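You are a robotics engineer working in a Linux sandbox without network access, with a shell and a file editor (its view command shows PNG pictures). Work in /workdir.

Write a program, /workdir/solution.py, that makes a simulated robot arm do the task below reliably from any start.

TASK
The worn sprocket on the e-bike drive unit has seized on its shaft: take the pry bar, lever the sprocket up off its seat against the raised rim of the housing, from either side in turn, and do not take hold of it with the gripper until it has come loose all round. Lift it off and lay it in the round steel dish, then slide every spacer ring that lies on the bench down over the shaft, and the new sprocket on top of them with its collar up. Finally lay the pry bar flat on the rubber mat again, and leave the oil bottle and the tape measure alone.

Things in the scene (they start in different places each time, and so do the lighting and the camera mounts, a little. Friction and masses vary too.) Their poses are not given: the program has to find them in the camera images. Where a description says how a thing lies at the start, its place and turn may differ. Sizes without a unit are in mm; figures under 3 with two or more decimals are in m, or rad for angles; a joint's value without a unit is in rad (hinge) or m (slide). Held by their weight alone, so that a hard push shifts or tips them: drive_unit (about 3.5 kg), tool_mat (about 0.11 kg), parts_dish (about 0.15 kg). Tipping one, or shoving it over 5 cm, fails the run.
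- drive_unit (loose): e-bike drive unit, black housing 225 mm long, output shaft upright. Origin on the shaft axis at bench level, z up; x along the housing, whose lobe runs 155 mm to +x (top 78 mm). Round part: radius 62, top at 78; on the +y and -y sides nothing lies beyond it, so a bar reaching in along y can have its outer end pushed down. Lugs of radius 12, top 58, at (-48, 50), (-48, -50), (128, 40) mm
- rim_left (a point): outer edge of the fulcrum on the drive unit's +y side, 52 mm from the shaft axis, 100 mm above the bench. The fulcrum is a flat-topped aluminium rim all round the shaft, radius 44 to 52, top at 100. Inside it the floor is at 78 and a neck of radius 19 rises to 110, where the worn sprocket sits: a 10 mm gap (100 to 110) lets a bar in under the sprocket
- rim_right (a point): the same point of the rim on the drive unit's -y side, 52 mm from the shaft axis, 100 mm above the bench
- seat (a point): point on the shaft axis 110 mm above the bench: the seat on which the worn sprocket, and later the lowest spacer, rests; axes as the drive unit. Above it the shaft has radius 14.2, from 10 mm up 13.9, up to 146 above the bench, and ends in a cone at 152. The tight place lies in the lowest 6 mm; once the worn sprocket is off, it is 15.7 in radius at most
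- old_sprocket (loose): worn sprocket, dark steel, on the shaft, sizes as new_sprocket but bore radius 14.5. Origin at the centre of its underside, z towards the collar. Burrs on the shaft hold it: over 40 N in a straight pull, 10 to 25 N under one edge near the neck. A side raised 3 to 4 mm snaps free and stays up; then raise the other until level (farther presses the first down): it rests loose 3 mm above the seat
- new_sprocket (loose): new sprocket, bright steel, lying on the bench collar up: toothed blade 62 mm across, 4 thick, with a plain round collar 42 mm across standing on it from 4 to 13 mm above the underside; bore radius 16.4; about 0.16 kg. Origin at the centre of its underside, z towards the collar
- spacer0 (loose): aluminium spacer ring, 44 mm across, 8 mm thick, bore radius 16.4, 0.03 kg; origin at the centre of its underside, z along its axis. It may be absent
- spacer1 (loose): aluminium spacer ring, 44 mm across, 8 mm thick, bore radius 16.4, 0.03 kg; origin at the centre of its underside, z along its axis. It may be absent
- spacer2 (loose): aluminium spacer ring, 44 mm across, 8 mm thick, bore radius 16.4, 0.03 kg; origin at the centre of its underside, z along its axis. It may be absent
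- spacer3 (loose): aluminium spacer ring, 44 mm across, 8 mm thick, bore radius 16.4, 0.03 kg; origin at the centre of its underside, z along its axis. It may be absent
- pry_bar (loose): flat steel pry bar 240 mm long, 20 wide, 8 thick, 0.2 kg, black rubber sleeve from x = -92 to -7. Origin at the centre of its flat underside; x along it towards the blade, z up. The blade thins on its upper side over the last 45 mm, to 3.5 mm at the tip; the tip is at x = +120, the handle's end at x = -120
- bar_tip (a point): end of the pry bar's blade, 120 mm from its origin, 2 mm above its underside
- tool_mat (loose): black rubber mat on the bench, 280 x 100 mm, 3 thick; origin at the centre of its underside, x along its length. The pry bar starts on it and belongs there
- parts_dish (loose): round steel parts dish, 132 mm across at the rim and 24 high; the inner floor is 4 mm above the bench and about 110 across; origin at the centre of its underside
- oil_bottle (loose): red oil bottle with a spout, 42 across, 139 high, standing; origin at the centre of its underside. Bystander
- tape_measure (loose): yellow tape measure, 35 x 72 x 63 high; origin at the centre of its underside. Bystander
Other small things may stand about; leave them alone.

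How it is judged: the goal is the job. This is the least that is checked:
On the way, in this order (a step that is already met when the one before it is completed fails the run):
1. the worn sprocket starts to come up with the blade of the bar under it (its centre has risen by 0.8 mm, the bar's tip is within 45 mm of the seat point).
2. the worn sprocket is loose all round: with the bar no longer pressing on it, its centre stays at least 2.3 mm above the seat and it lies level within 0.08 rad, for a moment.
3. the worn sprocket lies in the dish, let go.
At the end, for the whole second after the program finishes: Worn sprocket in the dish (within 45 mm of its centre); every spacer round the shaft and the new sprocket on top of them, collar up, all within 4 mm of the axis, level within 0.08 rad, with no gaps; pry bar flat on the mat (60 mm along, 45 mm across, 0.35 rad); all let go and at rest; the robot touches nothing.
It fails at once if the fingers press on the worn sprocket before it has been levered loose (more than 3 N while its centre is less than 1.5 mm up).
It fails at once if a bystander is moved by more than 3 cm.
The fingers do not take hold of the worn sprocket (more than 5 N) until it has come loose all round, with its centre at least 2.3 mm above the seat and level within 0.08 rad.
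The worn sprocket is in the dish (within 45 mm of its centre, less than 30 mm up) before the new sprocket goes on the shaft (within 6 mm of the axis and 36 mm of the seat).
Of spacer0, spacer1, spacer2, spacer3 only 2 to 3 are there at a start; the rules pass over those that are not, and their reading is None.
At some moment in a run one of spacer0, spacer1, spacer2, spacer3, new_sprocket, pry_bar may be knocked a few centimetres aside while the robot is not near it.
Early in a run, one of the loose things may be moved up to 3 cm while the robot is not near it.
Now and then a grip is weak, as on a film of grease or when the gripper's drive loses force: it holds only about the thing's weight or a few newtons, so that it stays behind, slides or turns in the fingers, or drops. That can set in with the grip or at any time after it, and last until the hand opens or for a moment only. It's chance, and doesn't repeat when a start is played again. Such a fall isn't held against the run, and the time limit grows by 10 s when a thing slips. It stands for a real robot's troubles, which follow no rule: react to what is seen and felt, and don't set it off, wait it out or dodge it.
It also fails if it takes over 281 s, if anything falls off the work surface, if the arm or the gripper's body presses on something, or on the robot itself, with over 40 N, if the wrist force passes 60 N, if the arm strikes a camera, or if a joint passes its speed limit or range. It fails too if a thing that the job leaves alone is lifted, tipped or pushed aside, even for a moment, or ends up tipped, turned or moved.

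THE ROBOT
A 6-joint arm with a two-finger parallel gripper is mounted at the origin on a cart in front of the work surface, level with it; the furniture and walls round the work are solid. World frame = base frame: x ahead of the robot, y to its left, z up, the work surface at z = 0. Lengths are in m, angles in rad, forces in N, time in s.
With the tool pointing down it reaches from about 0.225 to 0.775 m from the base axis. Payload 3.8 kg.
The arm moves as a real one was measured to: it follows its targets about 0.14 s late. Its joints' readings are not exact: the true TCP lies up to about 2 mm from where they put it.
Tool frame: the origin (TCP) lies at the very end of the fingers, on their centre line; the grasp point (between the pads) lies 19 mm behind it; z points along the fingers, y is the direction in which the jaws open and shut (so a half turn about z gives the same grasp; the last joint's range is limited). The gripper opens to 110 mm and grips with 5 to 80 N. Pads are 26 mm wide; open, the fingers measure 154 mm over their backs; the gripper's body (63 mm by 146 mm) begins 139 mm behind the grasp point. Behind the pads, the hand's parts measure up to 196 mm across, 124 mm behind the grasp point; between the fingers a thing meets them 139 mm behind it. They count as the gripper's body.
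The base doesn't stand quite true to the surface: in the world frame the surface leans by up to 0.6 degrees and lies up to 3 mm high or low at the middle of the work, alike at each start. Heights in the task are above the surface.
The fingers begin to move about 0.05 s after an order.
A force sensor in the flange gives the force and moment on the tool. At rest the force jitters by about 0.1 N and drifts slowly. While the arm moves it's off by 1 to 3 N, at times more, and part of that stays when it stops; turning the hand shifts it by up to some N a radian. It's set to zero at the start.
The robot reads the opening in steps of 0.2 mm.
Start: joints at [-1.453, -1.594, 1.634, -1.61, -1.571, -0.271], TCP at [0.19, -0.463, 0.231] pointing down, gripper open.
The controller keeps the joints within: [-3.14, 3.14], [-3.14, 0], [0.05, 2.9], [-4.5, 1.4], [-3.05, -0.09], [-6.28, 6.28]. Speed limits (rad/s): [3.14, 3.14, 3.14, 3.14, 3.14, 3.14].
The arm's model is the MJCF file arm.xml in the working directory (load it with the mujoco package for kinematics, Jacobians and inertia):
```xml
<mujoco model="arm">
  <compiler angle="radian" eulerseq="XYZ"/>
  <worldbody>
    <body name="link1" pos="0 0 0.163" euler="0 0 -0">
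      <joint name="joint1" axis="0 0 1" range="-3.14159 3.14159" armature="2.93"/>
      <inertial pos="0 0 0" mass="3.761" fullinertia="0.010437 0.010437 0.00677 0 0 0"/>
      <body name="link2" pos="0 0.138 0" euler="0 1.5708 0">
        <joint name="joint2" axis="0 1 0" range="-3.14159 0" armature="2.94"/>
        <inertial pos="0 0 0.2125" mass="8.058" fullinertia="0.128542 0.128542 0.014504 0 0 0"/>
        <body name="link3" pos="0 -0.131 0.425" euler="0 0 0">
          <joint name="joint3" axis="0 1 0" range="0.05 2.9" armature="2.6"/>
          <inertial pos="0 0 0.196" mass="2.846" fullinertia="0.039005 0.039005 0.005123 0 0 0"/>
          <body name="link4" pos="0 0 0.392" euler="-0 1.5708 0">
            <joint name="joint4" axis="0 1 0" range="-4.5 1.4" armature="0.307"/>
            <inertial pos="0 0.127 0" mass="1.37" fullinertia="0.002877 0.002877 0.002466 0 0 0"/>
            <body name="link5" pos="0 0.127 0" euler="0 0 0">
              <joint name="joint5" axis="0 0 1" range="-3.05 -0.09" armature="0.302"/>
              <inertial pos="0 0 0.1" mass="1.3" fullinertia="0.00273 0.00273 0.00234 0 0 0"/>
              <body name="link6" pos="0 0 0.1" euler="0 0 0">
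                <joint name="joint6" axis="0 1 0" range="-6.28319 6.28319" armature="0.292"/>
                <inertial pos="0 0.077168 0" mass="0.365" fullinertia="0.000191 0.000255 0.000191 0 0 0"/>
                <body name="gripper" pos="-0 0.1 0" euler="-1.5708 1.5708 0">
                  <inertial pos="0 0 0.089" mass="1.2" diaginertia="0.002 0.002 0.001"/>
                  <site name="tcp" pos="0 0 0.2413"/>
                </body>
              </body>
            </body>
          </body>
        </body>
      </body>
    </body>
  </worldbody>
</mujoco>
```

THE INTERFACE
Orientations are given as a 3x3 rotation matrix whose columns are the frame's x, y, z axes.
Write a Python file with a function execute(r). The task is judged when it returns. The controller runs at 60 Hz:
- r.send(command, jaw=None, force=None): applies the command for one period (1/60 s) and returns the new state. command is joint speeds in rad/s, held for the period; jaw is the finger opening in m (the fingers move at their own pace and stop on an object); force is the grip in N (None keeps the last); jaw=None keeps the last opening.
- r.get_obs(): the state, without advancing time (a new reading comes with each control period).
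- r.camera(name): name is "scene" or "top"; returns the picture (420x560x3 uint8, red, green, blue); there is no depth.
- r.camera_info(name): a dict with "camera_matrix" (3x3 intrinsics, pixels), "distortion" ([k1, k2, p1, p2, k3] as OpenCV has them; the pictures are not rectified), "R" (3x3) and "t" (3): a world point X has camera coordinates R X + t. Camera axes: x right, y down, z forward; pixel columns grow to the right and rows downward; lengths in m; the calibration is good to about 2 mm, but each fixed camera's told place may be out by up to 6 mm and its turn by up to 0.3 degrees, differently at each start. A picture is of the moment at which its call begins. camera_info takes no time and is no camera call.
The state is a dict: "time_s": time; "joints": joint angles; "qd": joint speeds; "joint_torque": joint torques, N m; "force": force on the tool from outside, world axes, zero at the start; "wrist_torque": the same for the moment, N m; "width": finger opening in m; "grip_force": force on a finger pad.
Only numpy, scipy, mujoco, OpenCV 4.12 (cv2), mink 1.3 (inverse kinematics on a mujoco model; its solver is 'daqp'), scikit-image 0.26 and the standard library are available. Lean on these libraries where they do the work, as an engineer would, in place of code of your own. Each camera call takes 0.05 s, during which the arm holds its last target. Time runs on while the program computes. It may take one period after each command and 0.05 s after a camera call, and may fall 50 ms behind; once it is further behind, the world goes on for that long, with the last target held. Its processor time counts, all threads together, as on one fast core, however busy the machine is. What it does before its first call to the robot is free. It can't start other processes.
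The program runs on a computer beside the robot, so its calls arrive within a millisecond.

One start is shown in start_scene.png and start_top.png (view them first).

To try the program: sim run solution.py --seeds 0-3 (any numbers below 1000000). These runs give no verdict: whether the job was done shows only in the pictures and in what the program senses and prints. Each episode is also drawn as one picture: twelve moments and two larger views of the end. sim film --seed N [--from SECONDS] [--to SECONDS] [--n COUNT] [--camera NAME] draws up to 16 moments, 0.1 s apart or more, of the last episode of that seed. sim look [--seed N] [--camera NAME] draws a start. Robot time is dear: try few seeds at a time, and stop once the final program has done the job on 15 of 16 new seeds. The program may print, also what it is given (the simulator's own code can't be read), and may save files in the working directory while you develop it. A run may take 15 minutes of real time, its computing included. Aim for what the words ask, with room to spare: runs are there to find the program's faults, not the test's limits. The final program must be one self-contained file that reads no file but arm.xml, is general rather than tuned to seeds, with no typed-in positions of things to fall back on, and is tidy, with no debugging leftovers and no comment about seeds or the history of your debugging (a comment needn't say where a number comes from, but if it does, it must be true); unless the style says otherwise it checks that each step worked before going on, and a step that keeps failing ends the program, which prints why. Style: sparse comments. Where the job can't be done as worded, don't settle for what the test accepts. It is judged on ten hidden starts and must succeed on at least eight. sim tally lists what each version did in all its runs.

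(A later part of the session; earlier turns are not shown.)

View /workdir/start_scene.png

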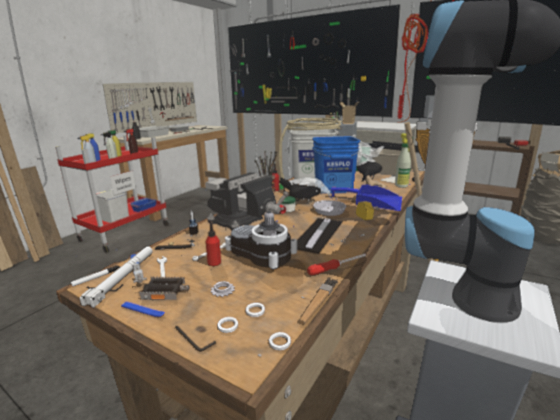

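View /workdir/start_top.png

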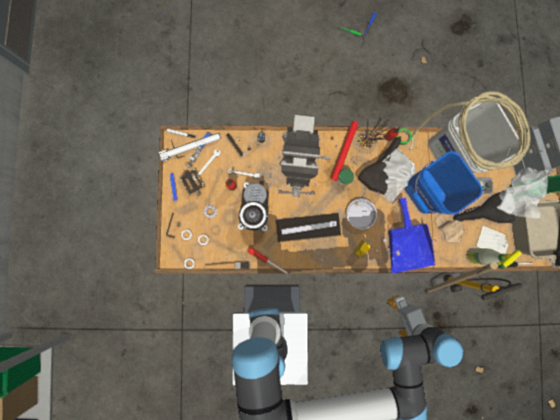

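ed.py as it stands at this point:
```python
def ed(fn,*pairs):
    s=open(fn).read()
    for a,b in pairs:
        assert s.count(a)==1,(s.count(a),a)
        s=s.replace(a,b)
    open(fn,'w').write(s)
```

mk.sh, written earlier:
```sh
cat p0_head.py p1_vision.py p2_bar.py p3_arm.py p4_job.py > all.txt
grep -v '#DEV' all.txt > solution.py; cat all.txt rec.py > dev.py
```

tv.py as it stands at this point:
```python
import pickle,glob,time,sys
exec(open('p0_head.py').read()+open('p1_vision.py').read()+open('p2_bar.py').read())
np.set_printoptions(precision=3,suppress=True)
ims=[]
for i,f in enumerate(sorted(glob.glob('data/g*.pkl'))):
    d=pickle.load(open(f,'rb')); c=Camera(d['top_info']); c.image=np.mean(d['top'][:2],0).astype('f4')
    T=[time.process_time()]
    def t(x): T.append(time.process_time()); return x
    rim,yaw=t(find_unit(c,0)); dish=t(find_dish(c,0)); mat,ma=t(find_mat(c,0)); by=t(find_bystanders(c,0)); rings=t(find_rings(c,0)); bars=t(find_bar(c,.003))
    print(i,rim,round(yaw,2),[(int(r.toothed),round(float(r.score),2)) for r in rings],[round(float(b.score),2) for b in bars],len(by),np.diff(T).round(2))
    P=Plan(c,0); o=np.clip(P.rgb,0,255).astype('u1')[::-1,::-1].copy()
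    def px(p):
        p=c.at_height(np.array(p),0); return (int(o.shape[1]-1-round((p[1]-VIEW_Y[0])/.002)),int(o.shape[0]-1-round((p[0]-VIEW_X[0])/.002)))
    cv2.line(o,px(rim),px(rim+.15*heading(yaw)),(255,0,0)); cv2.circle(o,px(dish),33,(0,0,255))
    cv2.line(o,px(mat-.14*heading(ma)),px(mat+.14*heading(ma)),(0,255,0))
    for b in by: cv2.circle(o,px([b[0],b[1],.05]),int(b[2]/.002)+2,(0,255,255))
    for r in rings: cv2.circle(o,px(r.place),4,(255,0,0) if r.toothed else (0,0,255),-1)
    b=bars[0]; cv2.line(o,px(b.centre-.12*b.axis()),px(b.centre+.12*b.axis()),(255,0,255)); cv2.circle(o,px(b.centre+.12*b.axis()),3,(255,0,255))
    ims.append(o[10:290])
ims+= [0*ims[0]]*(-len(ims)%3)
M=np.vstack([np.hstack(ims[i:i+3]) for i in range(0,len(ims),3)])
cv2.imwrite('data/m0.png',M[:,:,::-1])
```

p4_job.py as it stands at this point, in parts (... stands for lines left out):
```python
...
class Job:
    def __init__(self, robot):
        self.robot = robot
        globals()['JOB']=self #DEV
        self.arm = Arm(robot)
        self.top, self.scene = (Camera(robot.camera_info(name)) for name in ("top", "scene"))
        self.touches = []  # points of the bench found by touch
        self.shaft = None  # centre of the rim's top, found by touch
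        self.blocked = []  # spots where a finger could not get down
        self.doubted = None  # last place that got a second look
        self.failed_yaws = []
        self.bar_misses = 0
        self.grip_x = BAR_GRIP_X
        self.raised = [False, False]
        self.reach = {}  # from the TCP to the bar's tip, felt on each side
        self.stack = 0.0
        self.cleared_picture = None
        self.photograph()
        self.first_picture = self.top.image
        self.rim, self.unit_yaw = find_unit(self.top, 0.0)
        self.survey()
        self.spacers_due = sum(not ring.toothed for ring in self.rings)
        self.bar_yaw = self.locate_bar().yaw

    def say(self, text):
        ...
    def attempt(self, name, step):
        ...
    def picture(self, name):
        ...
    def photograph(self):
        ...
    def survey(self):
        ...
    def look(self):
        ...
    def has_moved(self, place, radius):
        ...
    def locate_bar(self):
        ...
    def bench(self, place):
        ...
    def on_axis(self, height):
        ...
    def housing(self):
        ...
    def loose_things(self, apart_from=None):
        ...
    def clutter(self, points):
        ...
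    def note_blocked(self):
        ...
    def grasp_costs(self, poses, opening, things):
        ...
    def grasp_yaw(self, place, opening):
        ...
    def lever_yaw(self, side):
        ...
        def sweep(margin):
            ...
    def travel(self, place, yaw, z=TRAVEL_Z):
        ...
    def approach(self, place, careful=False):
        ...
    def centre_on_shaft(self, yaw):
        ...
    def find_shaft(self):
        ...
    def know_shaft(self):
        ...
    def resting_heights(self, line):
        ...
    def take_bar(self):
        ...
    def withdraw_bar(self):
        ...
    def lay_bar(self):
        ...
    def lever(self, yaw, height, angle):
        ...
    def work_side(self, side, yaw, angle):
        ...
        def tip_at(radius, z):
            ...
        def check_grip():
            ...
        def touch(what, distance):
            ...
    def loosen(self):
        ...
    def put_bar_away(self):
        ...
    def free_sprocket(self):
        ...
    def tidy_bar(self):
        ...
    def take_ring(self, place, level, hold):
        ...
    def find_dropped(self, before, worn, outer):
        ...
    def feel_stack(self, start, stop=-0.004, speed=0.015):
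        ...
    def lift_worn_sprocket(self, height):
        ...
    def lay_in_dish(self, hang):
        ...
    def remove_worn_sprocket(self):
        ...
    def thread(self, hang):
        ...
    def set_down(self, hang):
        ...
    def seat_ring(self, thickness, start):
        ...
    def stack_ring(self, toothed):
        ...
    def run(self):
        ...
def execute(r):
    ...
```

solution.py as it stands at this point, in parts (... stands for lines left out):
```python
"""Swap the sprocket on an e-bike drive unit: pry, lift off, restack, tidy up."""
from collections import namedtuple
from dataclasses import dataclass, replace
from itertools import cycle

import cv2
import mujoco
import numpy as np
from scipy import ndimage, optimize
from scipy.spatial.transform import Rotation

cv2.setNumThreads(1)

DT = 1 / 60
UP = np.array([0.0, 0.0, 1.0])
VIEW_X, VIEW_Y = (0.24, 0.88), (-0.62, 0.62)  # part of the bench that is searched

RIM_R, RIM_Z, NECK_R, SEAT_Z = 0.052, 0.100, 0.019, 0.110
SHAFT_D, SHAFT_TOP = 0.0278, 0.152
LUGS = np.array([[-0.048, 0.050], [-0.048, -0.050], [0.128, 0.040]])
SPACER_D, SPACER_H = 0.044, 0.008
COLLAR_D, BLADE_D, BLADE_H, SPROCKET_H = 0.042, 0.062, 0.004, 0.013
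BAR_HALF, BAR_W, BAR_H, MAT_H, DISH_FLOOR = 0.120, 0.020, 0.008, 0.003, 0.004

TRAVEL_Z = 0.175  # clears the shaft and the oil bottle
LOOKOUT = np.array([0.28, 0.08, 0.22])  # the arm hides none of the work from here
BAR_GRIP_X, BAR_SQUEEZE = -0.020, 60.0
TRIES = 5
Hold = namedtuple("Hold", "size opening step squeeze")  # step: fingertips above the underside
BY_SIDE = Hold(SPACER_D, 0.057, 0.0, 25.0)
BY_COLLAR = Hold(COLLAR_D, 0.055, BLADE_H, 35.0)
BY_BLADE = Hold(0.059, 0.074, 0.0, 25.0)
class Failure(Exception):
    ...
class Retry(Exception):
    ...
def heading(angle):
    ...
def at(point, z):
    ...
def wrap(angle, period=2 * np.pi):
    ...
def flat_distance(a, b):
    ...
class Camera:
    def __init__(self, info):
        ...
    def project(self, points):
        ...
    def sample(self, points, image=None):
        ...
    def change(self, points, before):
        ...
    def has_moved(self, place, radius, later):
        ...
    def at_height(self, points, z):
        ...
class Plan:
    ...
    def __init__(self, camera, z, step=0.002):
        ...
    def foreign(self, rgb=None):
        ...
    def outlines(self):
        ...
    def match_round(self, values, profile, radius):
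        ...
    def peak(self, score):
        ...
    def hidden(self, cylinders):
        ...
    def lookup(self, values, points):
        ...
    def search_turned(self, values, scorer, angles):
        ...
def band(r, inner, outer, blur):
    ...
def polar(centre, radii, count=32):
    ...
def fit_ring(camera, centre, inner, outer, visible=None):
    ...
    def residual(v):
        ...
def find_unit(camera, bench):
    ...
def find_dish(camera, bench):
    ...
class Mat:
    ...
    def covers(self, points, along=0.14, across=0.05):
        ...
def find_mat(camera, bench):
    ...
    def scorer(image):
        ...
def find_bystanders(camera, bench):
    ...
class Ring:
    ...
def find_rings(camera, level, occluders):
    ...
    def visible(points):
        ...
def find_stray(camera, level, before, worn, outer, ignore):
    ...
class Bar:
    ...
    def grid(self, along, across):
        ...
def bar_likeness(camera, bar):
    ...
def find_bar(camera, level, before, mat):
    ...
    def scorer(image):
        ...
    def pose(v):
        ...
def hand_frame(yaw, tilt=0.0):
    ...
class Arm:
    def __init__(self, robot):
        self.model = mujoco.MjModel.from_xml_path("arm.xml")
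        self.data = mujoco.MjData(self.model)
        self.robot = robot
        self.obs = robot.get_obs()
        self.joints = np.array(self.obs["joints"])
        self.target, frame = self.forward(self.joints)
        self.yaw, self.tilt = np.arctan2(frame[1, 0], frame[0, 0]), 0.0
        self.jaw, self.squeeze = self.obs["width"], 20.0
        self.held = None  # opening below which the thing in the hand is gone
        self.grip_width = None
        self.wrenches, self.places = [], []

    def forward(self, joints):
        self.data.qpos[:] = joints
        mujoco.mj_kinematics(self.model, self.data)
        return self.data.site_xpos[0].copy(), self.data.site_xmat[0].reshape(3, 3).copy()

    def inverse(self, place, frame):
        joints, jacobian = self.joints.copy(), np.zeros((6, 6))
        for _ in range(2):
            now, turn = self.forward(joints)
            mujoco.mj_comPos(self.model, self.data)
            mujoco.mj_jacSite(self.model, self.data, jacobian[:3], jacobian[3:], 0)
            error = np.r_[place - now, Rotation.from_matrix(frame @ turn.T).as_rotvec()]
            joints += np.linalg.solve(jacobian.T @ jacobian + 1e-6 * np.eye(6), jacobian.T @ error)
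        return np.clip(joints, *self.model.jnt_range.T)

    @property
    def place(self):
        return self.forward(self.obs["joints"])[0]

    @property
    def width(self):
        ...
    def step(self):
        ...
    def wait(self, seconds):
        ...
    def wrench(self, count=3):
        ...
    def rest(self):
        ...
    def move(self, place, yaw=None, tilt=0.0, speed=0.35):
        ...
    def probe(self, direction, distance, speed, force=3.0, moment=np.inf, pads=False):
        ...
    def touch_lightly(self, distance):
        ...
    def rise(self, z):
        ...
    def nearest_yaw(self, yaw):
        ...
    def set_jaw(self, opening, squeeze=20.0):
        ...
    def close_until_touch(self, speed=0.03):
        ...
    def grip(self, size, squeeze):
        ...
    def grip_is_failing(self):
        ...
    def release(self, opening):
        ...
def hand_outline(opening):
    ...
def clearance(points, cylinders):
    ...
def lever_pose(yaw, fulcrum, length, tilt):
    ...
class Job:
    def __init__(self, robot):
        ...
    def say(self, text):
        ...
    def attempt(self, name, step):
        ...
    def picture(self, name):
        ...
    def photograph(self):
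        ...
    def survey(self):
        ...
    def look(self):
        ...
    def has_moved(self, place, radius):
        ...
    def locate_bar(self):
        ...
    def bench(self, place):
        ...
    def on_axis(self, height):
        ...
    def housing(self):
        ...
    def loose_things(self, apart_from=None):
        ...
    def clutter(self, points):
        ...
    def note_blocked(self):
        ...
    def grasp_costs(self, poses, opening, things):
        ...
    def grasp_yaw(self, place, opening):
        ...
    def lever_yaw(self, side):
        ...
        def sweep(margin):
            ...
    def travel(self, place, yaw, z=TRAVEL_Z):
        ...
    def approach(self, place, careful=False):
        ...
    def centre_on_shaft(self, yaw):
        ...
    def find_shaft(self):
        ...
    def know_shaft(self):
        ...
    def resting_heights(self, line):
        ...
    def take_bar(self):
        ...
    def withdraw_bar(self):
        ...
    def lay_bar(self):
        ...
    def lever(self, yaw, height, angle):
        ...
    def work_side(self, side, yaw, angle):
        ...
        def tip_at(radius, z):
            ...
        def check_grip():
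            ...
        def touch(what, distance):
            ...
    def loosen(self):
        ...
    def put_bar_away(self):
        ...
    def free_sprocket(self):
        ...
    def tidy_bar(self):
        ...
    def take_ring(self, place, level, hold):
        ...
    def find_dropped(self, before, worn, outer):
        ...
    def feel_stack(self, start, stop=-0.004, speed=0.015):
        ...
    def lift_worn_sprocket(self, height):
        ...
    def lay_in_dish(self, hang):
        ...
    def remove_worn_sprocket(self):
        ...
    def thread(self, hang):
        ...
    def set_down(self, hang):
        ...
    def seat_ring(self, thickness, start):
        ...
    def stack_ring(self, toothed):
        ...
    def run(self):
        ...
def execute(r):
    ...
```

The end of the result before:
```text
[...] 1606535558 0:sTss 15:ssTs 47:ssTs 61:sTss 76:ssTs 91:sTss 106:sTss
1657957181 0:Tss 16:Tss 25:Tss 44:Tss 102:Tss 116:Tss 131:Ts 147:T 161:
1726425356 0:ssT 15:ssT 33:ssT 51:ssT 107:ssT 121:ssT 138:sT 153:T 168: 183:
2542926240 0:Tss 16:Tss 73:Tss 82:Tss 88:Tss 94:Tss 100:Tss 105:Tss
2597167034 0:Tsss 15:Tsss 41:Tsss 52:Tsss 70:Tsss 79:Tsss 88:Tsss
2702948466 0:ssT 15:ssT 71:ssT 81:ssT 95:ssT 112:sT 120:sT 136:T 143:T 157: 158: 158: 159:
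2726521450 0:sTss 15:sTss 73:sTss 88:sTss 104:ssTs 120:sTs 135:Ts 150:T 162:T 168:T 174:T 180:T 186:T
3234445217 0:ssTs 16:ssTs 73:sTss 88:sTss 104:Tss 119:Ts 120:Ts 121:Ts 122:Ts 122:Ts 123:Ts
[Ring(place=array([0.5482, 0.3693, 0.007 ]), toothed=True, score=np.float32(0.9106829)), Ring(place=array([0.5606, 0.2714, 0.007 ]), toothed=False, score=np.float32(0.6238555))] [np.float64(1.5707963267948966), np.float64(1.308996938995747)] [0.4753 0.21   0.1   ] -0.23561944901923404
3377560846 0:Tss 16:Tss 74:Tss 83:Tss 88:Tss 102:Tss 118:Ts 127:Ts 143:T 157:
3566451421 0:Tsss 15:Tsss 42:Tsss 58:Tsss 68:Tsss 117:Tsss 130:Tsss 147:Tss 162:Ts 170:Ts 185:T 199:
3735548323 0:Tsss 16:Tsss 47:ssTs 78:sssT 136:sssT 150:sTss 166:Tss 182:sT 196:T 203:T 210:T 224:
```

```bash
cd /workdir; sed -n '/^# -* the job/,$p' solution.py; awk 'length>100' solution.py; wc -l solution.py
```

```text
# ---------------------------------------------------------------- the job

class Job:
    def __init__(self, robot):
        self.robot = robot
        self.arm = Arm(robot)
        self.top, self.scene = (Camera(robot.camera_info(name)) for name in ("top", "scene"))
        self.touches = []  # points of the bench found by touch
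        self.shaft = None  # centre of the rim's top, found by touch
        self.blocked = []  # spots where a finger could not get down
        self.doubted = None  # last place that got a second look
        self.failed_yaws = []
        self.bar_misses = 0
        self.grip_x = BAR_GRIP_X
        self.raised = [False, False]
        self.reach = {}  # from the TCP to the bar's tip, felt on each side
        self.stack = 0.0
        self.cleared_picture = None
        self.photograph()
        self.first_picture = self.top.image
        self.rim, self.unit_yaw = find_unit(self.top, 0.0)
        self.survey()
        self.spacers_due = sum(not ring.toothed for ring in self.rings)
        self.bar_yaw = self.locate_bar().yaw

    def say(self, text):
        print(f"{self.arm.obs['time_s']:6.1f} s  {text}")

    def attempt(self, name, step):
        for _ in range(TRIES):
            try:
                return step()
            except Retry as trouble:
                self.say(f"{name}: {trouble}")
        raise Failure(f"{name} did not work in {TRIES} tries")

    # ---- looking

    def picture(self, name):
        return self.robot.camera(name).astype("f4")

    def photograph(self):
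        self.top.image, self.scene.image = self.picture("top"), self.picture("scene")

    def survey(self):
        level = self.bench(self.rim)
        self.rim, self.unit_yaw = find_unit(self.top, level)
        if self.shaft is not None and flat_distance(self.rim, self.shaft) > 0.002:
            self.say("the drive unit has moved")
            self.shaft = self.rim.copy() if self.stack else None
        self.mat, self.dish = find_mat(self.top, level), find_dish(self.top, level)
        self.bystanders = find_bystanders(self.top, level)
        self.rings = find_rings(self.top, level, self.housing() + self.bystanders)
        self.plan = Plan(self.top, level, 0.003)

    def look(self):
        arm = self.arm
        arm.rise(self.bench(arm.target) + TRAVEL_Z)
        arm.move(LOOKOUT, arm.nearest_yaw(np.pi / 2))
        arm.wait(0.2)
        self.photograph()
        self.survey()

    def has_moved(self, place, radius):
        """Whether a thing needs a second look; it gets only one in the same place."""
        if self.doubted is not None and flat_distance(place, self.doubted) < 0.002:
            return False
        moved = self.scene.has_moved(place, radius, self.picture("scene"))
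        if moved:
            self.doubted = place
        return moved

    def locate_bar(self):
        bar = find_bar(self.top, self.bench(self.mat.centre) + MAT_H, self.first_picture, self.mat)
        if bar.score < 0.5:
            raise Retry("the pry bar is not in sight")
        return bar

    # ---- geometry

    def bench(self, place):
        """Height of the bench, from a plane through the places touched so far."""
        if not self.touches:
            return 0.0
        points = np.array(self.touches)
        middle = points.mean(0)
        spread = points - middle
        slope = np.linalg.solve(spread[:, :2].T @ spread[:, :2] + 0.005 * np.eye(2),
                                spread[:, :2].T @ spread[:, 2])
        return middle[2] + slope @ (place - middle)[:2]

    def on_axis(self, height):
        return self.shaft + (height - RIM_Z) * UP

    def housing(self):
        parts = [(0, 0, 0.062, 0.078), (0, 0, RIM_R, RIM_Z), (0, 0, 0.031, 0.135),
                 (0, 0, 0.014, SHAFT_TOP), (0.035, 0, 0.056, 0.078), (0.068, 0, 0.056, 0.078),
                 (0.100, 0, 0.056, 0.078), (0.15, -0.025, 0.014, 0.06)]
        parts += [(x, y, 0.012, 0.058) for x, y in LUGS]
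        ahead, left = heading(self.unit_yaw), heading(self.unit_yaw + np.pi / 2)
        return [(*(self.rim + x * ahead + y * left)[:2], radius, top + self.rim[2] - RIM_Z)
                for x, y, radius, top in parts]

    def loose_things(self, apart_from=None):
        things = list(self.bystanders)
        things += [(*(self.dish + 0.060 * heading(a))[:2], 0.007, 0.024)
                   for a in np.arange(0, 2 * np.pi, 0.2)]
        for ring in self.rings:
            if apart_from is None or flat_distance(ring.place, apart_from) > 0.015:
                size = (BLADE_D / 2, SPROCKET_H) if ring.toothed else (SPACER_D / 2, SPACER_H)
                things.append((*ring.place[:2], *size))
        return things

    def clutter(self, points):
        """From 0 to 1, whether the top camera sees something unknown at these points."""
        plan = self.plan
        unknown = np.maximum(plan.foreign(), plan.outlines())
        unknown[self.mat.covers(plan.points, 0.146, 0.056)] = 0
        known = self.housing() + [(*ring.place[:2], 0.027, ring.place[2]) for ring in self.rings]
        unknown[cv2.dilate(plan.hidden(known), np.ones((3, 3), "u1")) > 0] = 0
        unknown[flat_distance(plan.points, self.dish) < 0.072] = 0
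        for spot in self.blocked:
            unknown[flat_distance(plan.points, spot) < 0.018] += 1
        unknown = cv2.GaussianBlur(unknown, (0, 0), 2)
        return plan.lookup(unknown, self.top.at_height(points, plan.points[0, 0, 2]))

    def note_blocked(self):
        arm = self.arm
        finger = (arm.width / 2 + 0.011) * heading(arm.yaw + np.pi / 2)
        self.blocked += [arm.target + finger, arm.target - finger]

    def grasp_costs(self, poses, opening, things):
        """How much is in the hand's way at each (place, yaw)."""
        outline = hand_outline(opening)
        hands = np.array([place + outline @ hand_frame(yaw).T for place, yaw in poses])
        gaps = np.array([clearance(hand[outline[:, 2] > -0.15], things) for hand in hands])
        return ((np.maximum(0.02 - gaps, 0) / 0.01) ** 2
                + 3 * self.clutter(hands[:, outline[:, 2] == 0]).mean(1))

    def grasp_yaw(self, place, opening):
        yaws = np.pi / 2 + np.linspace(-np.pi / 2, np.pi / 2, 24, endpoint=False)
        things = self.housing() + self.loose_things(place)
        cost = self.grasp_costs([(place, yaw) for yaw in yaws], opening, things)
        return self.arm.nearest_yaw(yaws[np.argmin(cost + 0.02 * np.abs(yaws - np.pi / 2))])

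    def lever_yaw(self, side):
        """Direction of the bar on one side, turned a little if something is in the way."""
        turns = np.linspace(-0.45, 0.45, 19)
        yaws = self.unit_yaw + np.pi / 2 + side * np.pi + turns
        length = BAR_HALF - BAR_GRIP_X + NECK_R - RIM_R

        def sweep(margin):
            bar = [[x - BAR_GRIP_X, y * (BAR_W / 2 + margin), 0] for y in (-1, 0, 1)
                   for x in np.linspace(-BAR_HALF - margin, 0.05, 12)]
            outline = np.vstack([hand_outline(BAR_W + margin), bar])
            return np.array([np.vstack([
                lever_pose(yaw, self.shaft - RIM_R * heading(yaw), length + back, tilt)
                + outline @ hand_frame(yaw, tilt).T
                for back, tilt in ((0.03, 0), (0, 0), (0, 0.2), (0, 0.4))]) for yaw in yaws])

        cost = 4 * turns ** 2
        for things, margin in ((self.bystanders, 0.025), (self.loose_things(), 0.008)):
            if things:
                gaps = np.array([clearance(points, things) for points in sweep(0.0)])
                cost += (np.maximum(margin - gaps, 0) / 0.012) ** 2
        # Space counts as taken where neither camera sees bare wood through it.
        points = sweep(0.02)
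        taken = self.clutter(points) * self.plan.foreign(self.scene.sample(points))
        taken[points[..., 2] > self.shaft[2] + 0.06] = 0
        cost += 2 * np.sort(taken)[:, -16:].mean(1)
        for failed in self.failed_yaws:
            cost += 0.1 * (np.abs(wrap(yaws - failed)) < 0.08)
        return yaws[np.argmin(cost)]

    def travel(self, place, yaw, z=TRAVEL_Z):
        self.arm.rise(self.bench(self.arm.target) + TRAVEL_Z - 0.002)
        self.arm.move(at(place, self.bench(place) + z), yaw)

    def approach(self, place, careful=False):
        """Come straight down to a place, feeling the way if anything is near the fingers."""
        arm = self.arm
        things = self.housing() + self.loose_things(place)
        if not careful and self.grasp_costs([(place, arm.yaw)], arm.width, things)[0] < 0.3:
            arm.move(place)
            return True
        arm.move(at(place, max(place[2], self.bench(place) + 0.115)))
        return arm.probe(-UP, arm.target[2] - place[2], 0.05, force=7) is None

    # ---- finding the shaft by touch

    def centre_on_shaft(self, yaw):
        """Centre the jaws on the shaft's free end; return how far off they were."""
        arm, across = self.arm, heading(yaw + np.pi / 2)
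        arm.move(arm.target, yaw)
        start = arm.target.copy()
        for _ in range(4):
            zero = arm.rest()
            opening = arm.close_until_touch()
            arm.wait(0.05)
            push = (arm.wrench() - zero)[3:] @ heading(yaw)
            arm.jaw = max(opening, SHAFT_D) + 0.006
            if opening < SHAFT_D - 0.003:
                break
            if opening < SHAFT_D + 0.0007:
                arm.set_jaw(0.056)
                return flat_distance(arm.target, start)
            arm.move(arm.target + across * np.sign(push) * (opening - SHAFT_D) / 2)
            arm.jaw = SHAFT_D + 0.006
        arm.release(0.06)
        self.look()
        raise Retry("the fingers do not find it")

    def find_shaft(self):
        arm = self.arm
        arm.jaw = 0.064
        yaw = arm.nearest_yaw(self.unit_yaw + np.pi / 2)
        self.travel(self.rim, yaw)
        if self.has_moved(self.rim, RIM_R):
            self.look()
            raise Retry("the drive unit may have been moved")
        if arm.probe(-UP, TRAVEL_Z - 0.136, 0.04, force=6, pads=True) is not None:
            self.look()
            raise Retry("something is in the fingers' way")
        self.centre_on_shaft(yaw)
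        other = arm.nearest_yaw(yaw + np.pi / 2)
        if self.centre_on_shaft(other) > 0.006:
            self.centre_on_shaft(yaw)
        arm.set_jaw(0.088)
        arm.move(at(arm.target, self.rim[2] + 0.010))
        shaft = arm.probe(-UP, 0.02, 0.01, pads=True)
        if shaft is None:
            self.look()
            raise Retry("the fingers do not find the rim")
        self.shaft = shaft
        self.touches.append(shaft - RIM_Z * UP)
        seen = fit_ring(self.top, self.top.at_height(self.rim, shaft[2]), 0.044, RIM_R)
        self.top.centre += shaft - seen  # it now sees the rim where the fingers felt it
        self.rim = shaft.copy()
        self.say(f"shaft found at {np.round(shaft, 4)}")

    def know_shaft(self):
        if self.shaft is None:
            self.attempt("finding the shaft", self.find_shaft)
            self.look()

    # ---- the pry bar

    def resting_heights(self, line):
        """Heights above the bench at which a bar seen along this line of points comes to rest."""
        support = MAT_H * self.mat.covers(line)
        for x, y, radius, top in self.housing():
            if top < self.rim[2] + 0.001:
                over = flat_distance(self.top.at_height(line, top), (x, y)) < radius
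                support = np.maximum(support, over * (top - self.bench(self.rim)))
        along = np.linspace(-BAR_HALF, BAR_HALF, len(line))
        slope = min(np.linspace(-0.7, 0.7, 141), key=lambda s: (support - s * along).max())
        return (support - slope * along).max() + slope * along

    def take_bar(self):
        """Pick the bar up; return whether it sits well enough in the hand to lever with."""
        arm = self.arm
        bar = self.locate_bar()
        yaw = (bar.yaw + 1.0) % (2 * np.pi) - 1.0
        along = np.linspace(-BAR_HALF, BAR_HALF, 25)
        line = bar.grid(along, np.zeros(1))[:, 0]
        heights = self.resting_heights(line)
        propped = heights.max() > 0.02
        arm.jaw = 0.056 if propped else 0.044
        places = [at(self.top.at_height(point, self.bench(point) + z + BAR_H), self.bench(point) + z)
                  for point, z in zip(line, heights)]
        things = self.housing() + self.loose_things()
        cost = self.grasp_costs([(place, yaw) for place in places], arm.jaw, things)
        best = np.argmin(cost * (not self.mat.covers(bar.centre, 0.05, 0.04))
                         + 12 * np.abs(along - BAR_GRIP_X) + 10 * (np.abs(along) > 0.065))
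        place, self.grip_x, self.reach = places[best], along[best], {}
        self.travel(place, yaw)
        if not self.approach(place + 0.02 * UP, propped):
            self.note_blocked()
            raise Retry("something is in the fingers' way")
        depth = 0.01 + 0.03 * self.bar_misses if propped else 0.012
        floor = arm.probe(-UP, 0.02 + depth, 0.015, pads=True)
        if not propped and (floor is None or floor[2] > place[2] + 0.0055):
            self.note_blocked()
            raise Retry("the fingers did not get down beside the bar")
        if floor is not None:
            arm.move(floor + 0.0006 * UP)
        if not propped and self.mat.covers(place, 0.12, 0.02):
            self.touches.append(floor - MAT_H * UP)
        self.bar_misses += propped
        arm.grip(BAR_W, BAR_SQUEEZE / 2 if propped else BAR_SQUEEZE)
        self.bar_misses = 0
        if propped and flat_distance(line[-1], self.rim) < 0.06:
            arm.move(arm.target - 0.035 * heading(yaw), speed=0.05)
        arm.rise(self.bench(place) + TRAVEL_Z + 0.06 * propped)
        return not propped and abs(self.grip_x - BAR_GRIP_X) < 0.001

    def withdraw_bar(self):
        """Level the bar and draw it out from under the sprocket."""
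        arm = self.arm
        arm.move(at(arm.target, self.shaft[2] + 0.003), speed=0.08)
        back = 0.045 + BAR_HALF - BAR_GRIP_X - flat_distance(arm.target, self.shaft)
        arm.move(arm.target - max(back, 0) * heading(arm.yaw), speed=0.08)

    def lay_bar(self):
        arm = self.arm
        yaw = (self.bar_yaw + wrap(self.mat.yaw - self.bar_yaw, np.pi) + 1.0) % (2 * np.pi) - 1.0
        place = self.mat.centre + self.grip_x * heading(yaw)
        self.travel(place, yaw, max(TRAVEL_Z, arm.target[2] - self.bench(place)))
        if arm.probe(-UP, arm.target[2] - self.bench(place) - 0.014, 0.05, force=7) is None:
            arm.probe(-UP, 0.018, 0.012, force=4)
        arm.release(0.04)

    def lever(self, yaw, height, angle):
        """Swing the bar about the rim's outer edge and back."""
        arm = self.arm
        fulcrum = at(self.shaft - RIM_R * heading(yaw), height)
        length = (fulcrum - arm.target) @ heading(yaw)
        arm.move(lever_pose(yaw, fulcrum, length, 0))
        zero = arm.rest()
        while arm.tilt < angle and np.linalg.norm((arm.wrench() - zero)[:3]) < 20:
            arm.tilt += (0.3 if arm.tilt < 0.16 else 0.12) * DT
            arm.target = lever_pose(yaw, fulcrum, length, arm.tilt)
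            arm.step()
        arm.wait(0.35)
        while arm.tilt > 0:
            arm.tilt = max(arm.tilt - 0.35 * DT, 0)
            arm.target = lever_pose(yaw, fulcrum, length, arm.tilt)
            arm.step()

    def work_side(self, side, yaw, angle):
        """Lever one side, if an angle is given; return how far that side then stands up."""
        arm, inward = self.arm, heading(yaw)
        reach = self.reach.get(side, BAR_HALF - BAR_GRIP_X)
        check_only = not angle and side in self.reach

        def tip_at(radius, z):
            return at(self.shaft - (reach + radius) * inward, z)

        def check_grip():
            if arm.grip_is_failing():
                raise Retry("the grip on the bar has gone weak")

        def touch(what, distance):
            check_grip()
            z = arm.touch_lightly(distance)
            if z is None:
                raise Retry(f"the blade does not find the {what}")
            return z

        check_grip()
        self.travel(tip_at(RIM_R - 0.005 if check_only else 0.040, 0), yaw)
        if arm.probe(-UP, arm.target[2] - self.shaft[2] - 0.008, 0.05, 7, 0.2) is not None:
            raise Retry("the bar met something on the way down")
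        base = rim = touch("rim", 0.016)
        if not check_only:
            arm.move(at(arm.target, rim + 0.001))
            neck = arm.probe(inward, 0.034, 0.012, moment=0.3)
            if neck is None or abs((self.shaft - neck) @ inward - NECK_R - reach) > 0.009:
                raise Retry("the blade does not get in under the sprocket")
            reach = self.reach[side] = (self.shaft - neck) @ inward - NECK_R
            if angle:
                arm.move(neck - 0.002 * inward)
                self.lever(yaw, rim - 0.002, angle)
                arm.move(at(arm.target, rim + 0.001))
            arm.move(tip_at(RIM_R - 0.005, rim + 0.005))
            base = touch("rim", 0.014)
            if abs(base - rim) > 0.0035:
                raise Retry("the bar has slipped in the fingers")
        collar = base + SEAT_Z + SPROCKET_H - RIM_Z
        arm.move(at(arm.target, collar + 0.007))
        arm.move(tip_at(0.0168, collar + 0.007))
        lift = touch("collar", 0.014) - collar
        arm.move(at(arm.target, collar + 0.008))
        return lift

    def loosen(self):
        """Lever the sides in turn until both have been measured up with no levering between."""
        self.know_shaft()
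        if not self.take_bar():
            raise Retry("the bar has to be laid on the mat for a better grip")
        if self.has_moved(self.shaft, RIM_R):
            raise Retry("the drive unit may have been moved")
        yaws = [self.lever_yaw(side) for side in (0, 1)]
        side, lifts, extra = int(self.raised[0] and not self.raised[1]), {}, 0.0
        for _ in range(7):
            angle = 0.0
            if not self.raised[side]:
                angle = (0.33 if self.raised[1 - side] else 0.38) + extra
                lifts.clear()
            try:
                lift = self.work_side(side, yaws[side], angle)
            except Retry:
                self.failed_yaws.append(yaws[side])
                raise
            self.say(f"side {side + 1} {'levered' if angle else 'checked'}: {lift * 1e3:.1f} mm up")
            self.raised[side] = lift > 0.0018 and lift + lifts.get(1 - side, 1.0) > 0.005
            if self.raised[side]:
                lifts[side] = lift
                if len(lifts) == 2:
                    return
                side, extra = 1 - side, 0.0
            elif angle and extra:
                break
            elif angle:
                extra = 0.05
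        self.failed_yaws.append(yaws[side])
        raise Retry("the sprocket does not stay up")

    def put_bar_away(self):
        arm = self.arm
        try:
            if arm.held is not None:
                if arm.target[2] < self.rim[2] + 0.015:
                    self.withdraw_bar()
                self.lay_bar()
        except Retry as trouble:
            self.say(f"laying the bar down: {trouble}")
        if arm.width < 0.035:
            arm.release(0.044)
        self.look()

    def free_sprocket(self):
        try:
            self.loosen()
        finally:
            self.put_bar_away()

    def tidy_bar(self):
        bar = self.locate_bar()
        if (self.mat.covers(bar.centre, 0.035, 0.028) and bar.score > 0.7
                and abs(wrap(bar.yaw - self.mat.yaw, np.pi)) < 0.2):
            return
        try:
            self.take_bar()
        finally:
            self.put_bar_away()
        raise Retry("the bar was not straight on the mat and has been laid again")

    # ---- rings

    def take_ring(self, place, level, hold):
        """Pick up a ring; return how far it hangs below the TCP."""
        arm = self.arm
        size, arm.jaw, step, squeeze = hold
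        yaw = self.grasp_yaw(at(place, level), arm.jaw)
        self.travel(place, yaw)
        if self.has_moved(place, 0.028):
            raise Retry("it may have been moved")
        floor = None
        if self.approach(at(place, level + 0.022)):
            floor = arm.probe(-UP, 0.030, 0.015, pads=True)
        if floor is None or floor[2] > level + step + 0.0045:
            self.note_blocked()
            raise Retry("the fingers did not get down beside it")
        if not step and level == self.bench(place):
            self.touches.append(floor)
        if floor[2] < level + step / 2 - 0.001:
            floor[2] += step
        arm.move(floor + 0.0006 * UP)
        arm.grip(size, squeeze)
        arm.move(arm.target + 0.02 * UP)
        return step + 0.0006

    def find_dropped(self, before, worn, outer):
        """Place of a ring that fell, and the level of what it lies on; None if there is none."""
        level = self.bench(self.rim)
        ignore = [(self.on_axis(0.12), 0.025)] + [(ring.place, 0.02) for ring in self.rings]
        place = find_stray(self.top, level, before, worn, outer, ignore)
        if place is None:
            return None
        for top in (RIM_Z, 0.078):
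            high = self.top.at_height(place, level + top + 0.007)
            tops = [part for part in self.housing() if abs(part[3] - level - top) < 0.002]
            if any(flat_distance(high, part) < part[2] for part in tops):
                return high, level + top
        if flat_distance(place, self.dish) < 0.05:
            return place, self.bench(place) + DISH_FLOOR
        return place, self.bench(place) + MAT_H * self.mat.covers(place)

    def feel_stack(self, start, stop=-0.004, speed=0.015):
        """Height above the seat at which the fingertips beside the shaft meet something."""
        arm = self.arm
        arm.rise(self.on_axis(SEAT_Z + start)[2])
        if flat_distance(arm.target, self.shaft) > 0.02:
            self.travel(self.shaft, arm.nearest_yaw(self.unit_yaw))
        arm.set_jaw(0.035)
        arm.move(self.on_axis(SEAT_Z + start))
        top = arm.probe(-UP, start - stop, speed, force=4)
        return None if top is None else top[2] - self.on_axis(SEAT_Z)[2]

    def lift_worn_sprocket(self, height):
        arm = self.arm
        arm.jaw = COLLAR_D + 0.012
        self.travel(self.shaft, arm.nearest_yaw(self.unit_yaw))
        arm.move(self.on_axis(SEAT_Z + height + SPROCKET_H + 0.004))
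        if arm.probe(-UP, 0.0115, 0.015, pads=True) is not None:
            raise Retry("the fingers did not get down beside the collar")
        arm.grip(COLLAR_D, BY_COLLAR.squeeze)
        if arm.probe(UP, self.on_axis(SHAFT_TOP + 0.008)[2] - arm.target[2], 0.03, 18) is not None:
            arm.release(COLLAR_D + 0.012)
            raise Retry("it catches on the shaft")
        return 0.0055

    def lay_in_dish(self, hang):
        arm = self.arm
        floor = at(self.dish, self.bench(self.dish) + DISH_FLOOR + hang)
        for _ in range(3):
            self.travel(floor, self.grasp_yaw(floor, arm.width + 0.014))
            if self.approach(floor + 0.025 * UP, careful=True):
                arm.probe(-UP, 0.033, 0.02, force=4)
                break
            self.note_blocked()
        arm.release(arm.width + 0.014)

    def remove_worn_sprocket(self):
        self.know_shaft()
        before, stray, height = self.top.image, None, 0.003
        holds = cycle([BY_COLLAR, BY_BLADE])  # once dropped it may lie either way up
        for _ in range(TRIES):
            try:
                if stray is None:
                    hang = self.lift_worn_sprocket(height)
                else:
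                    hang = self.take_ring(*stray, next(holds))
                self.lay_in_dish(hang)
            except Retry as trouble:
                self.say(f"moving the worn sprocket: {trouble}")
                self.arm.release(self.arm.width + 0.012)
            self.look()
            self.know_shaft()
            stray = self.find_dropped(before, True, 0.028)
            if stray is not None and flat_distance(stray[0], self.dish) < 0.03:
                self.say("the worn sprocket lies in the dish")
                return
            if stray is None:
                top = self.feel_stack(0.06, SPROCKET_H + 0.0018)
                if top is None:
                    self.raised = [False, False]
                    self.look()
                    self.attempt("levering", self.free_sprocket)
                height = 0.003 if top is None else top - SPROCKET_H
        raise Failure("the worn sprocket could not be brought to the dish")

    def thread(self, hang):
        """Lower the ring in the hand over the shaft, as far as it goes, and let go."""
        arm = self.arm
        yaw = arm.nearest_yaw(self.unit_yaw)
        above = self.on_axis(SHAFT_TOP + hang + 0.003)
        self.travel(above, yaw)
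        way = 0.0
        for shift in (0, 0.003, 0.006, -0.003, -0.006, 0.009, -0.009):
            arm.move(above + way * shift * heading(yaw))
            zero = arm.rest()
            if arm.probe(-UP, 0.016, 0.015, force=3.5) is None:
                break
            load = arm.wrench() - zero
            way = way or np.sign(load[3:] @ heading(yaw - np.pi / 2))
            arm.move(at(arm.target, above[2]))
        else:
            self.set_down(hang)
            raise Retry("it does not go over the shaft")
        bottom = self.on_axis(SEAT_Z + self.stack + hang)[2]
        if arm.target[2] > bottom:
            arm.probe(-UP, arm.target[2] - bottom + 0.003, 0.018, force=4)
        arm.release(0.056)

    def set_down(self, hang):
        """Lay the ring in the hand on the clearest part of the bench near the drive unit."""
        spots = polar(self.rim, [0.13, 0.17], 24).reshape(-1, 3)
        spots = spots[flat_distance(spots, np.zeros(2)) < 0.7]
        areas = np.array([polar(at(s, self.bench(s)), [0.0, 0.03, 0.06], 12).reshape(-1, 3)
                          for s in spots])
        things = self.housing() + self.loose_things()
        cost = self.clutter(areas).mean(1) + [clearance(area, things) < 0 for area in areas]
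        spot = spots[np.argmin(cost)]
        floor = at(spot, self.bench(spot) + hang)
        self.travel(floor, self.grasp_yaw(floor, 0.056))
        if self.approach(floor + 0.02 * UP, careful=True):
            self.arm.probe(-UP, 0.026, 0.02, force=4)
        self.arm.release(0.056)

    def seat_ring(self, thickness, start):
        """Whether the stack has grown by this ring; one that hangs is centred until it drops."""
        arm = self.arm
        for _ in range(TRIES):
            top = self.feel_stack(start)
            if top is None or top < self.stack + thickness / 2:
                return False
            if top < self.stack + thickness + 0.0015:
                self.stack += thickness
                return True
            self.say(f"the ring hangs {(top - self.stack - thickness) * 1e3:.1f} mm high")
            start = top + 0.005
            arm.move(self.on_axis(SEAT_Z + start))
            for _ in range(2):
                arm.set_jaw(0.066)
                arm.move(arm.target, arm.nearest_yaw(arm.yaw + np.pi / 2))
                arm.probe(-UP, arm.target[2] - self.on_axis(SEAT_Z + top - 0.006)[2], 0.02,
                          pads=True)
                arm.close_until_touch(0.05)
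                arm.set_jaw(0.036, 10)
            arm.set_jaw(0.056)
        raise Failure("a ring does not go down the shaft")

    def stack_ring(self, toothed):
        self.know_shaft()
        thickness = SPROCKET_H if toothed else SPACER_H
        found = [ring for ring in self.rings if ring.toothed == toothed]
        if found:
            place = max(found, key=lambda ring: ring.score).place
            level = self.bench(place)
            place = self.top.at_height(place, level + 0.007)
        else:
            stray = self.find_dropped(self.cleared_picture, False, 0.028 if toothed else 0.022)
            if stray is None:
                self.look()
                raise Retry("it is not in sight")
            place, level = stray
        picked = False
        try:
            hang = self.take_ring(place, level, BY_COLLAR if toothed else BY_SIDE)
            picked = True
            if level > self.bench(place) + 0.05:
                self.set_down(hang)
                raise Retry("it has been fetched down from the housing")
            self.thread(hang)
            start = self.arm.target[2] - hang - self.on_axis(SEAT_Z)[2] + thickness + 0.004
        except Retry as trouble:
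            near = picked and flat_distance(self.arm.target, self.shaft) < 0.05
            self.arm.release(max(self.arm.width, 0.056))
            if not near:
                self.look()
                raise
            self.say(f"over the shaft: {trouble}")
            start = 0.06
        seated = self.seat_ring(thickness, start)
        self.look()
        if not seated:
            raise Retry("it is not on the shaft")

    def run(self):
        self.attempt("levering", self.free_sprocket)
        self.remove_worn_sprocket()
        self.cleared_picture = self.top.image
        fitted = 0
        while fitted < self.spacers_due or any(not ring.toothed for ring in self.rings):
            self.attempt("fitting a spacer", lambda: self.stack_ring(False))
            fitted += 1
            self.say(f"spacer {fitted} is on")
        self.attempt("fitting the new sprocket", lambda: self.stack_ring(True))
        self.say("the new sprocket is on")
        self.attempt("tidying the pry bar", self.tidy_bar)
        self.say("done")


def execute(r):
    try:
        Job(r).run()
    except (Failure, Retry) as reason:
        print(f"Stopped: {reason}")
        lines = cv2.morphologyEx(np.log(self.rgb[..., 0]), cv2.MORPH_BLACKHAT, np.ones((5, 5), "u1"))
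        places = [at(self.top.at_height(point, self.bench(point) + z + BAR_H), self.bench(point) + z)
1219 solution.py
```

```bash
cd /workdir; cp solution.py prev.txt; python - <<'E'
from ed import ed
def cut(fn,a,b,new):
    s=open(fn).read(); i=s.index(a); j=s.index(b,i) if b else len(s); open(fn,'w').write(s[:i]+new+s[j:])
ed('p0_head.py',("import mujoco\n","import mink\nimport mujoco\n"),("SHAFT_D, SHAFT_TOP = 0.0278, 0.152","SHAFT_D, SHAFT_TOP, HOUSING_Z = 0.0278, 0.152, 0.078"))
ed('p1_vision.py',('''        lines = cv2.morphologyEx(np.log(self.rgb[..., 0]), cv2.MORPH_BLACKHAT, np.ones((5, 5), "u1"))
''','''        red = np.log(self.rgb[..., 0])
        lines = cv2.morphologyEx(red, cv2.MORPH_BLACKHAT, np.ones((5, 5), "u1"))
'''))
ed('p3_arm.py',('''        self.model = mujoco.MjModel.from_xml_path("arm.xml")
        self.data = mujoco.MjData(self.model)
''','''        self.kinematics = mink.Configuration(mujoco.MjModel.from_xml_path("arm.xml"))
        self.task = mink.FrameTask("tcp", "site", position_cost=1.0, orientation_cost=1.0)
'''))
cut('p3_arm.py','    def forward','    @property','''    def forward(self, joints):
        self.kinematics.update(joints)
        pose = self.kinematics.get_transform_frame_to_world("tcp", "site")
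        return pose.translation().copy(), pose.rotation().as_matrix()

    def inverse(self, place, frame):
        self.task.set_target(
            mink.SE3.from_rotation_and_translation(mink.SO3.from_matrix(frame), place))
        self.kinematics.update(self.joints)
        for _ in range(2):
            speed = mink.solve_ik(self.kinematics, [self.task], DT, "daqp", damping=1e-6)
            self.kinematics.integrate_inplace(speed, DT)
        return self.kinematics.q

''')
ed('p4_job.py',('''        ignore = [(self.on_axis(0.12), 0.025)] + [(ring.place, 0.02) for ring in self.rings]
''','''        ignore = [(self.on_axis(0.12), 0.025)]
        if not worn:
            ignore += [(ring.place, 0.02) for ring in self.rings]
'''),
("stop=-0.004, speed=0.015):","stop=-0.004, gently=False):"),
("arm.probe(-UP, start - stop, speed, force=4)","arm.probe(-UP, start - stop, 0.015, force=4, pads=gently)"),
("self.feel_stack(0.06, SPROCKET_H + 0.0018)","self.feel_stack(0.06, SPROCKET_H + 0.002, gently=True)"),
("for top in (RIM_Z, 0.078)","for top in (RIM_Z, HOUSING_Z)"),
('''        parts = [(0, 0, 0.062, 0.078), (0, 0, RIM_R, RIM_Z), (0, 0, 0.031, 0.135),
                 (0, 0, 0.014, SHAFT_TOP), (0.035, 0, 0.056, 0.078), (0.068, 0, 0.056, 0.078),
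                 (0.100, 0, 0.056, 0.078), (0.15, -0.025, 0.014, 0.06)]
''','''        """The drive unit as upright cylinders (x, y, radius, top)."""
        parts = [(0, 0, 0.062, HOUSING_Z), (0, 0, RIM_R, RIM_Z), (0, 0, BLADE_D / 2, 0.135),
                 (0, 0, SHAFT_D / 2, SHAFT_TOP), (0.15, -0.025, 0.014, 0.06)]
        parts += [(x, 0, 0.056, HOUSING_Z) for x in (0.035, 0.068, 0.100)]
'''),
('''        places = [at(self.top.at_height(point, self.bench(point) + z + BAR_H), self.bench(point) + z)
                  for point, z in zip(line, heights)]
''','''        places = [self.top.at_height(point, self.bench(point) + z + BAR_H) - BAR_H * UP
                  for point, z in zip(line, heights)]
'''),
("arm.probe(-UP, arm.target[2] - self.shaft[2] - 0.008, 0.05, 7, 0.2) is not None","arm.probe(-UP, drop, 0.05, force=7, moment=0.2) is not None"),
("        if arm.probe(-UP, drop,","        drop = arm.target[2] - self.shaft[2] - 0.008\n        if arm.probe(-UP, drop,"),
('''        if arm.probe(UP, self.on_axis(SHAFT_TOP + 0.008)[2] - arm.target[2], 0.03, 18) is not None:
''','''        pull = self.on_axis(SHAFT_TOP + 0.008)[2] - arm.target[2]
        if arm.probe(UP, pull, 0.03, force=18) is not None:
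'''),
("arm.set_jaw(0.036, 10)","arm.set_jaw(0.036, squeeze=10)"),
("        globals()['JOB']=self #DEV\n","        globals()['JOB']=self #DEV\n"))
E
sh mk.sh; awk 'length>100' solution.py; python - <<'E'
import time,numpy as np
A={};B={}; exec(open('solution.py').read(),A); exec(open('prev.txt').read(),B)
class R:
    def __init__(s): s.q=np.array([-1.453296,-1.594296,1.6338,-1.610304,-1.5708,-.271296])
    def get_obs(s): return dict(joints=s.q.copy(),width=.11,force=np.zeros(3),wrist_torque=np.zeros(3))
    def send(s,v,j,f): s.q=s.q+v/60; return s.get_obs()
out=[]
for M in (A,B):
    a=M['Arm'](R()); t=time.process_time()
    for p,y,tl in (([.5,.1,.17],1.5,0),([.62,.35,.1],4.5,0),([.62,.34,.06],4.5,.4),([.28,.08,.22],1.57,0)): a.move(np.array(p),y,tl)
    print((time.process_time()-t)/len(a.places)); out.append(np.array(a.places))
print(abs(out[0]-out[1]).max())
E
time sim run solution.py --seeds 100-103
```

```text
0.0005586740040899795
0.00022817145807770963
3.709959478515046e-09
seed 100: ran (178.29 s, 3.98 s of it while the program computed)
  peaks (forces smoothed over 0.04 s; joint_speed as a share of its limit): {'wrist_N': 9.6, 'joint_speed': 0.69}
  printed:
      16.2 s  shaft found at [0.5818 0.1603 0.0998]
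      33.6 s  levering: the grip on the bar has gone weak
      58.6 s  side 1 levered: 4.0 mm up
      78.4 s  side 2 levered: 3.9 mm up
      89.2 s  side 1 checked: 4.0 mm up
     115.3 s  the worn sprocket lies in the dish
     131.3 s  spacer 1 is on
     147.1 s  spacer 2 is on
     161.6 s  spacer 3 is on
     176.1 s  the new sprocket is on
     176.1 s  done
seed 101: ran (155.83 s, 3.82 s of it while the program computed)
  peaks (forces smoothed over 0.04 s; joint_speed as a share of its limit): {'wrist_N': 16.28, 'joint_speed': 0.67}
  printed:
      14.5 s  shaft found at [0.5337 0.1761 0.0998]
      25.2 s  levering: poor grip, 5 N at 19 mm
      57.0 s  levering: the blade does not find the collar
      87.6 s  levering: the bar has slipped in the fingers
     111.6 s  side 1 levered: 5.3 mm up
     139.0 s  levering: the bar has slipped in the fingers
     153.9 s  levering: the grip on the bar has gone weak
    Stopped: levering did not work in 5 tries
seed 102: ran (158.92 s, 3.72 s of it while the program computed)
  peaks (forces smoothed over 0.04 s; joint_speed as a share of its limit): {'wrist_N': 11.34, 'joint_speed': 0.76}
  printed:
      13.5 s  shaft found at [0.4994 0.0914 0.1007]
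      23.8 s  levering: poor grip, 9 N at 18 mm
      48.0 s  side 1 levered: 3.5 mm up
      67.5 s  side 2 levered: 3.8 mm up
      77.8 s  side 1 checked: 4.1 mm up
     102.6 s  the worn sprocket lies in the dish
     111.3 s  fitting a spacer: poor grip, 7 N at 41 mm
     127.2 s  spacer 1 is on
     142.3 s  spacer 2 is on
     157.1 s  the new sprocket is on
     157.1 s  done
seed 103: ran (137.38 s, 2.6 s of it while the program computed)
  peaks (forces smoothed over 0.04 s; joint_speed as a share of its limit): {'wrist_N': 10.33, 'joint_speed': 0.59}
  printed:
      16.4 s  shaft found at [0.5069 0.0555 0.101 ]
      39.6 s  side 1 levered: 4.0 mm up
      56.5 s  side 2 levered: 3.8 mm up
      65.0 s  side 1 checked: 3.1 mm up
      90.5 s  the worn sprocket lies in the dish
     106.2 s  spacer 1 is on
     121.0 s  spacer 2 is on
     135.5 s  the new sprocket is on
     135.5 s  done
seed 100 drawn, picture: /workdir/pics/film_52_100.png
seed 101 drawn, picture: /workdir/pics/film_52_101.png
seed 102 drawn, picture: /workdir/pics/film_52_102.png
seed 103 drawn, picture: /workdir/pics/film_52_103.png
4 run

real	10m27.176s
user	0m0.034s
sys	0m0.008s
```

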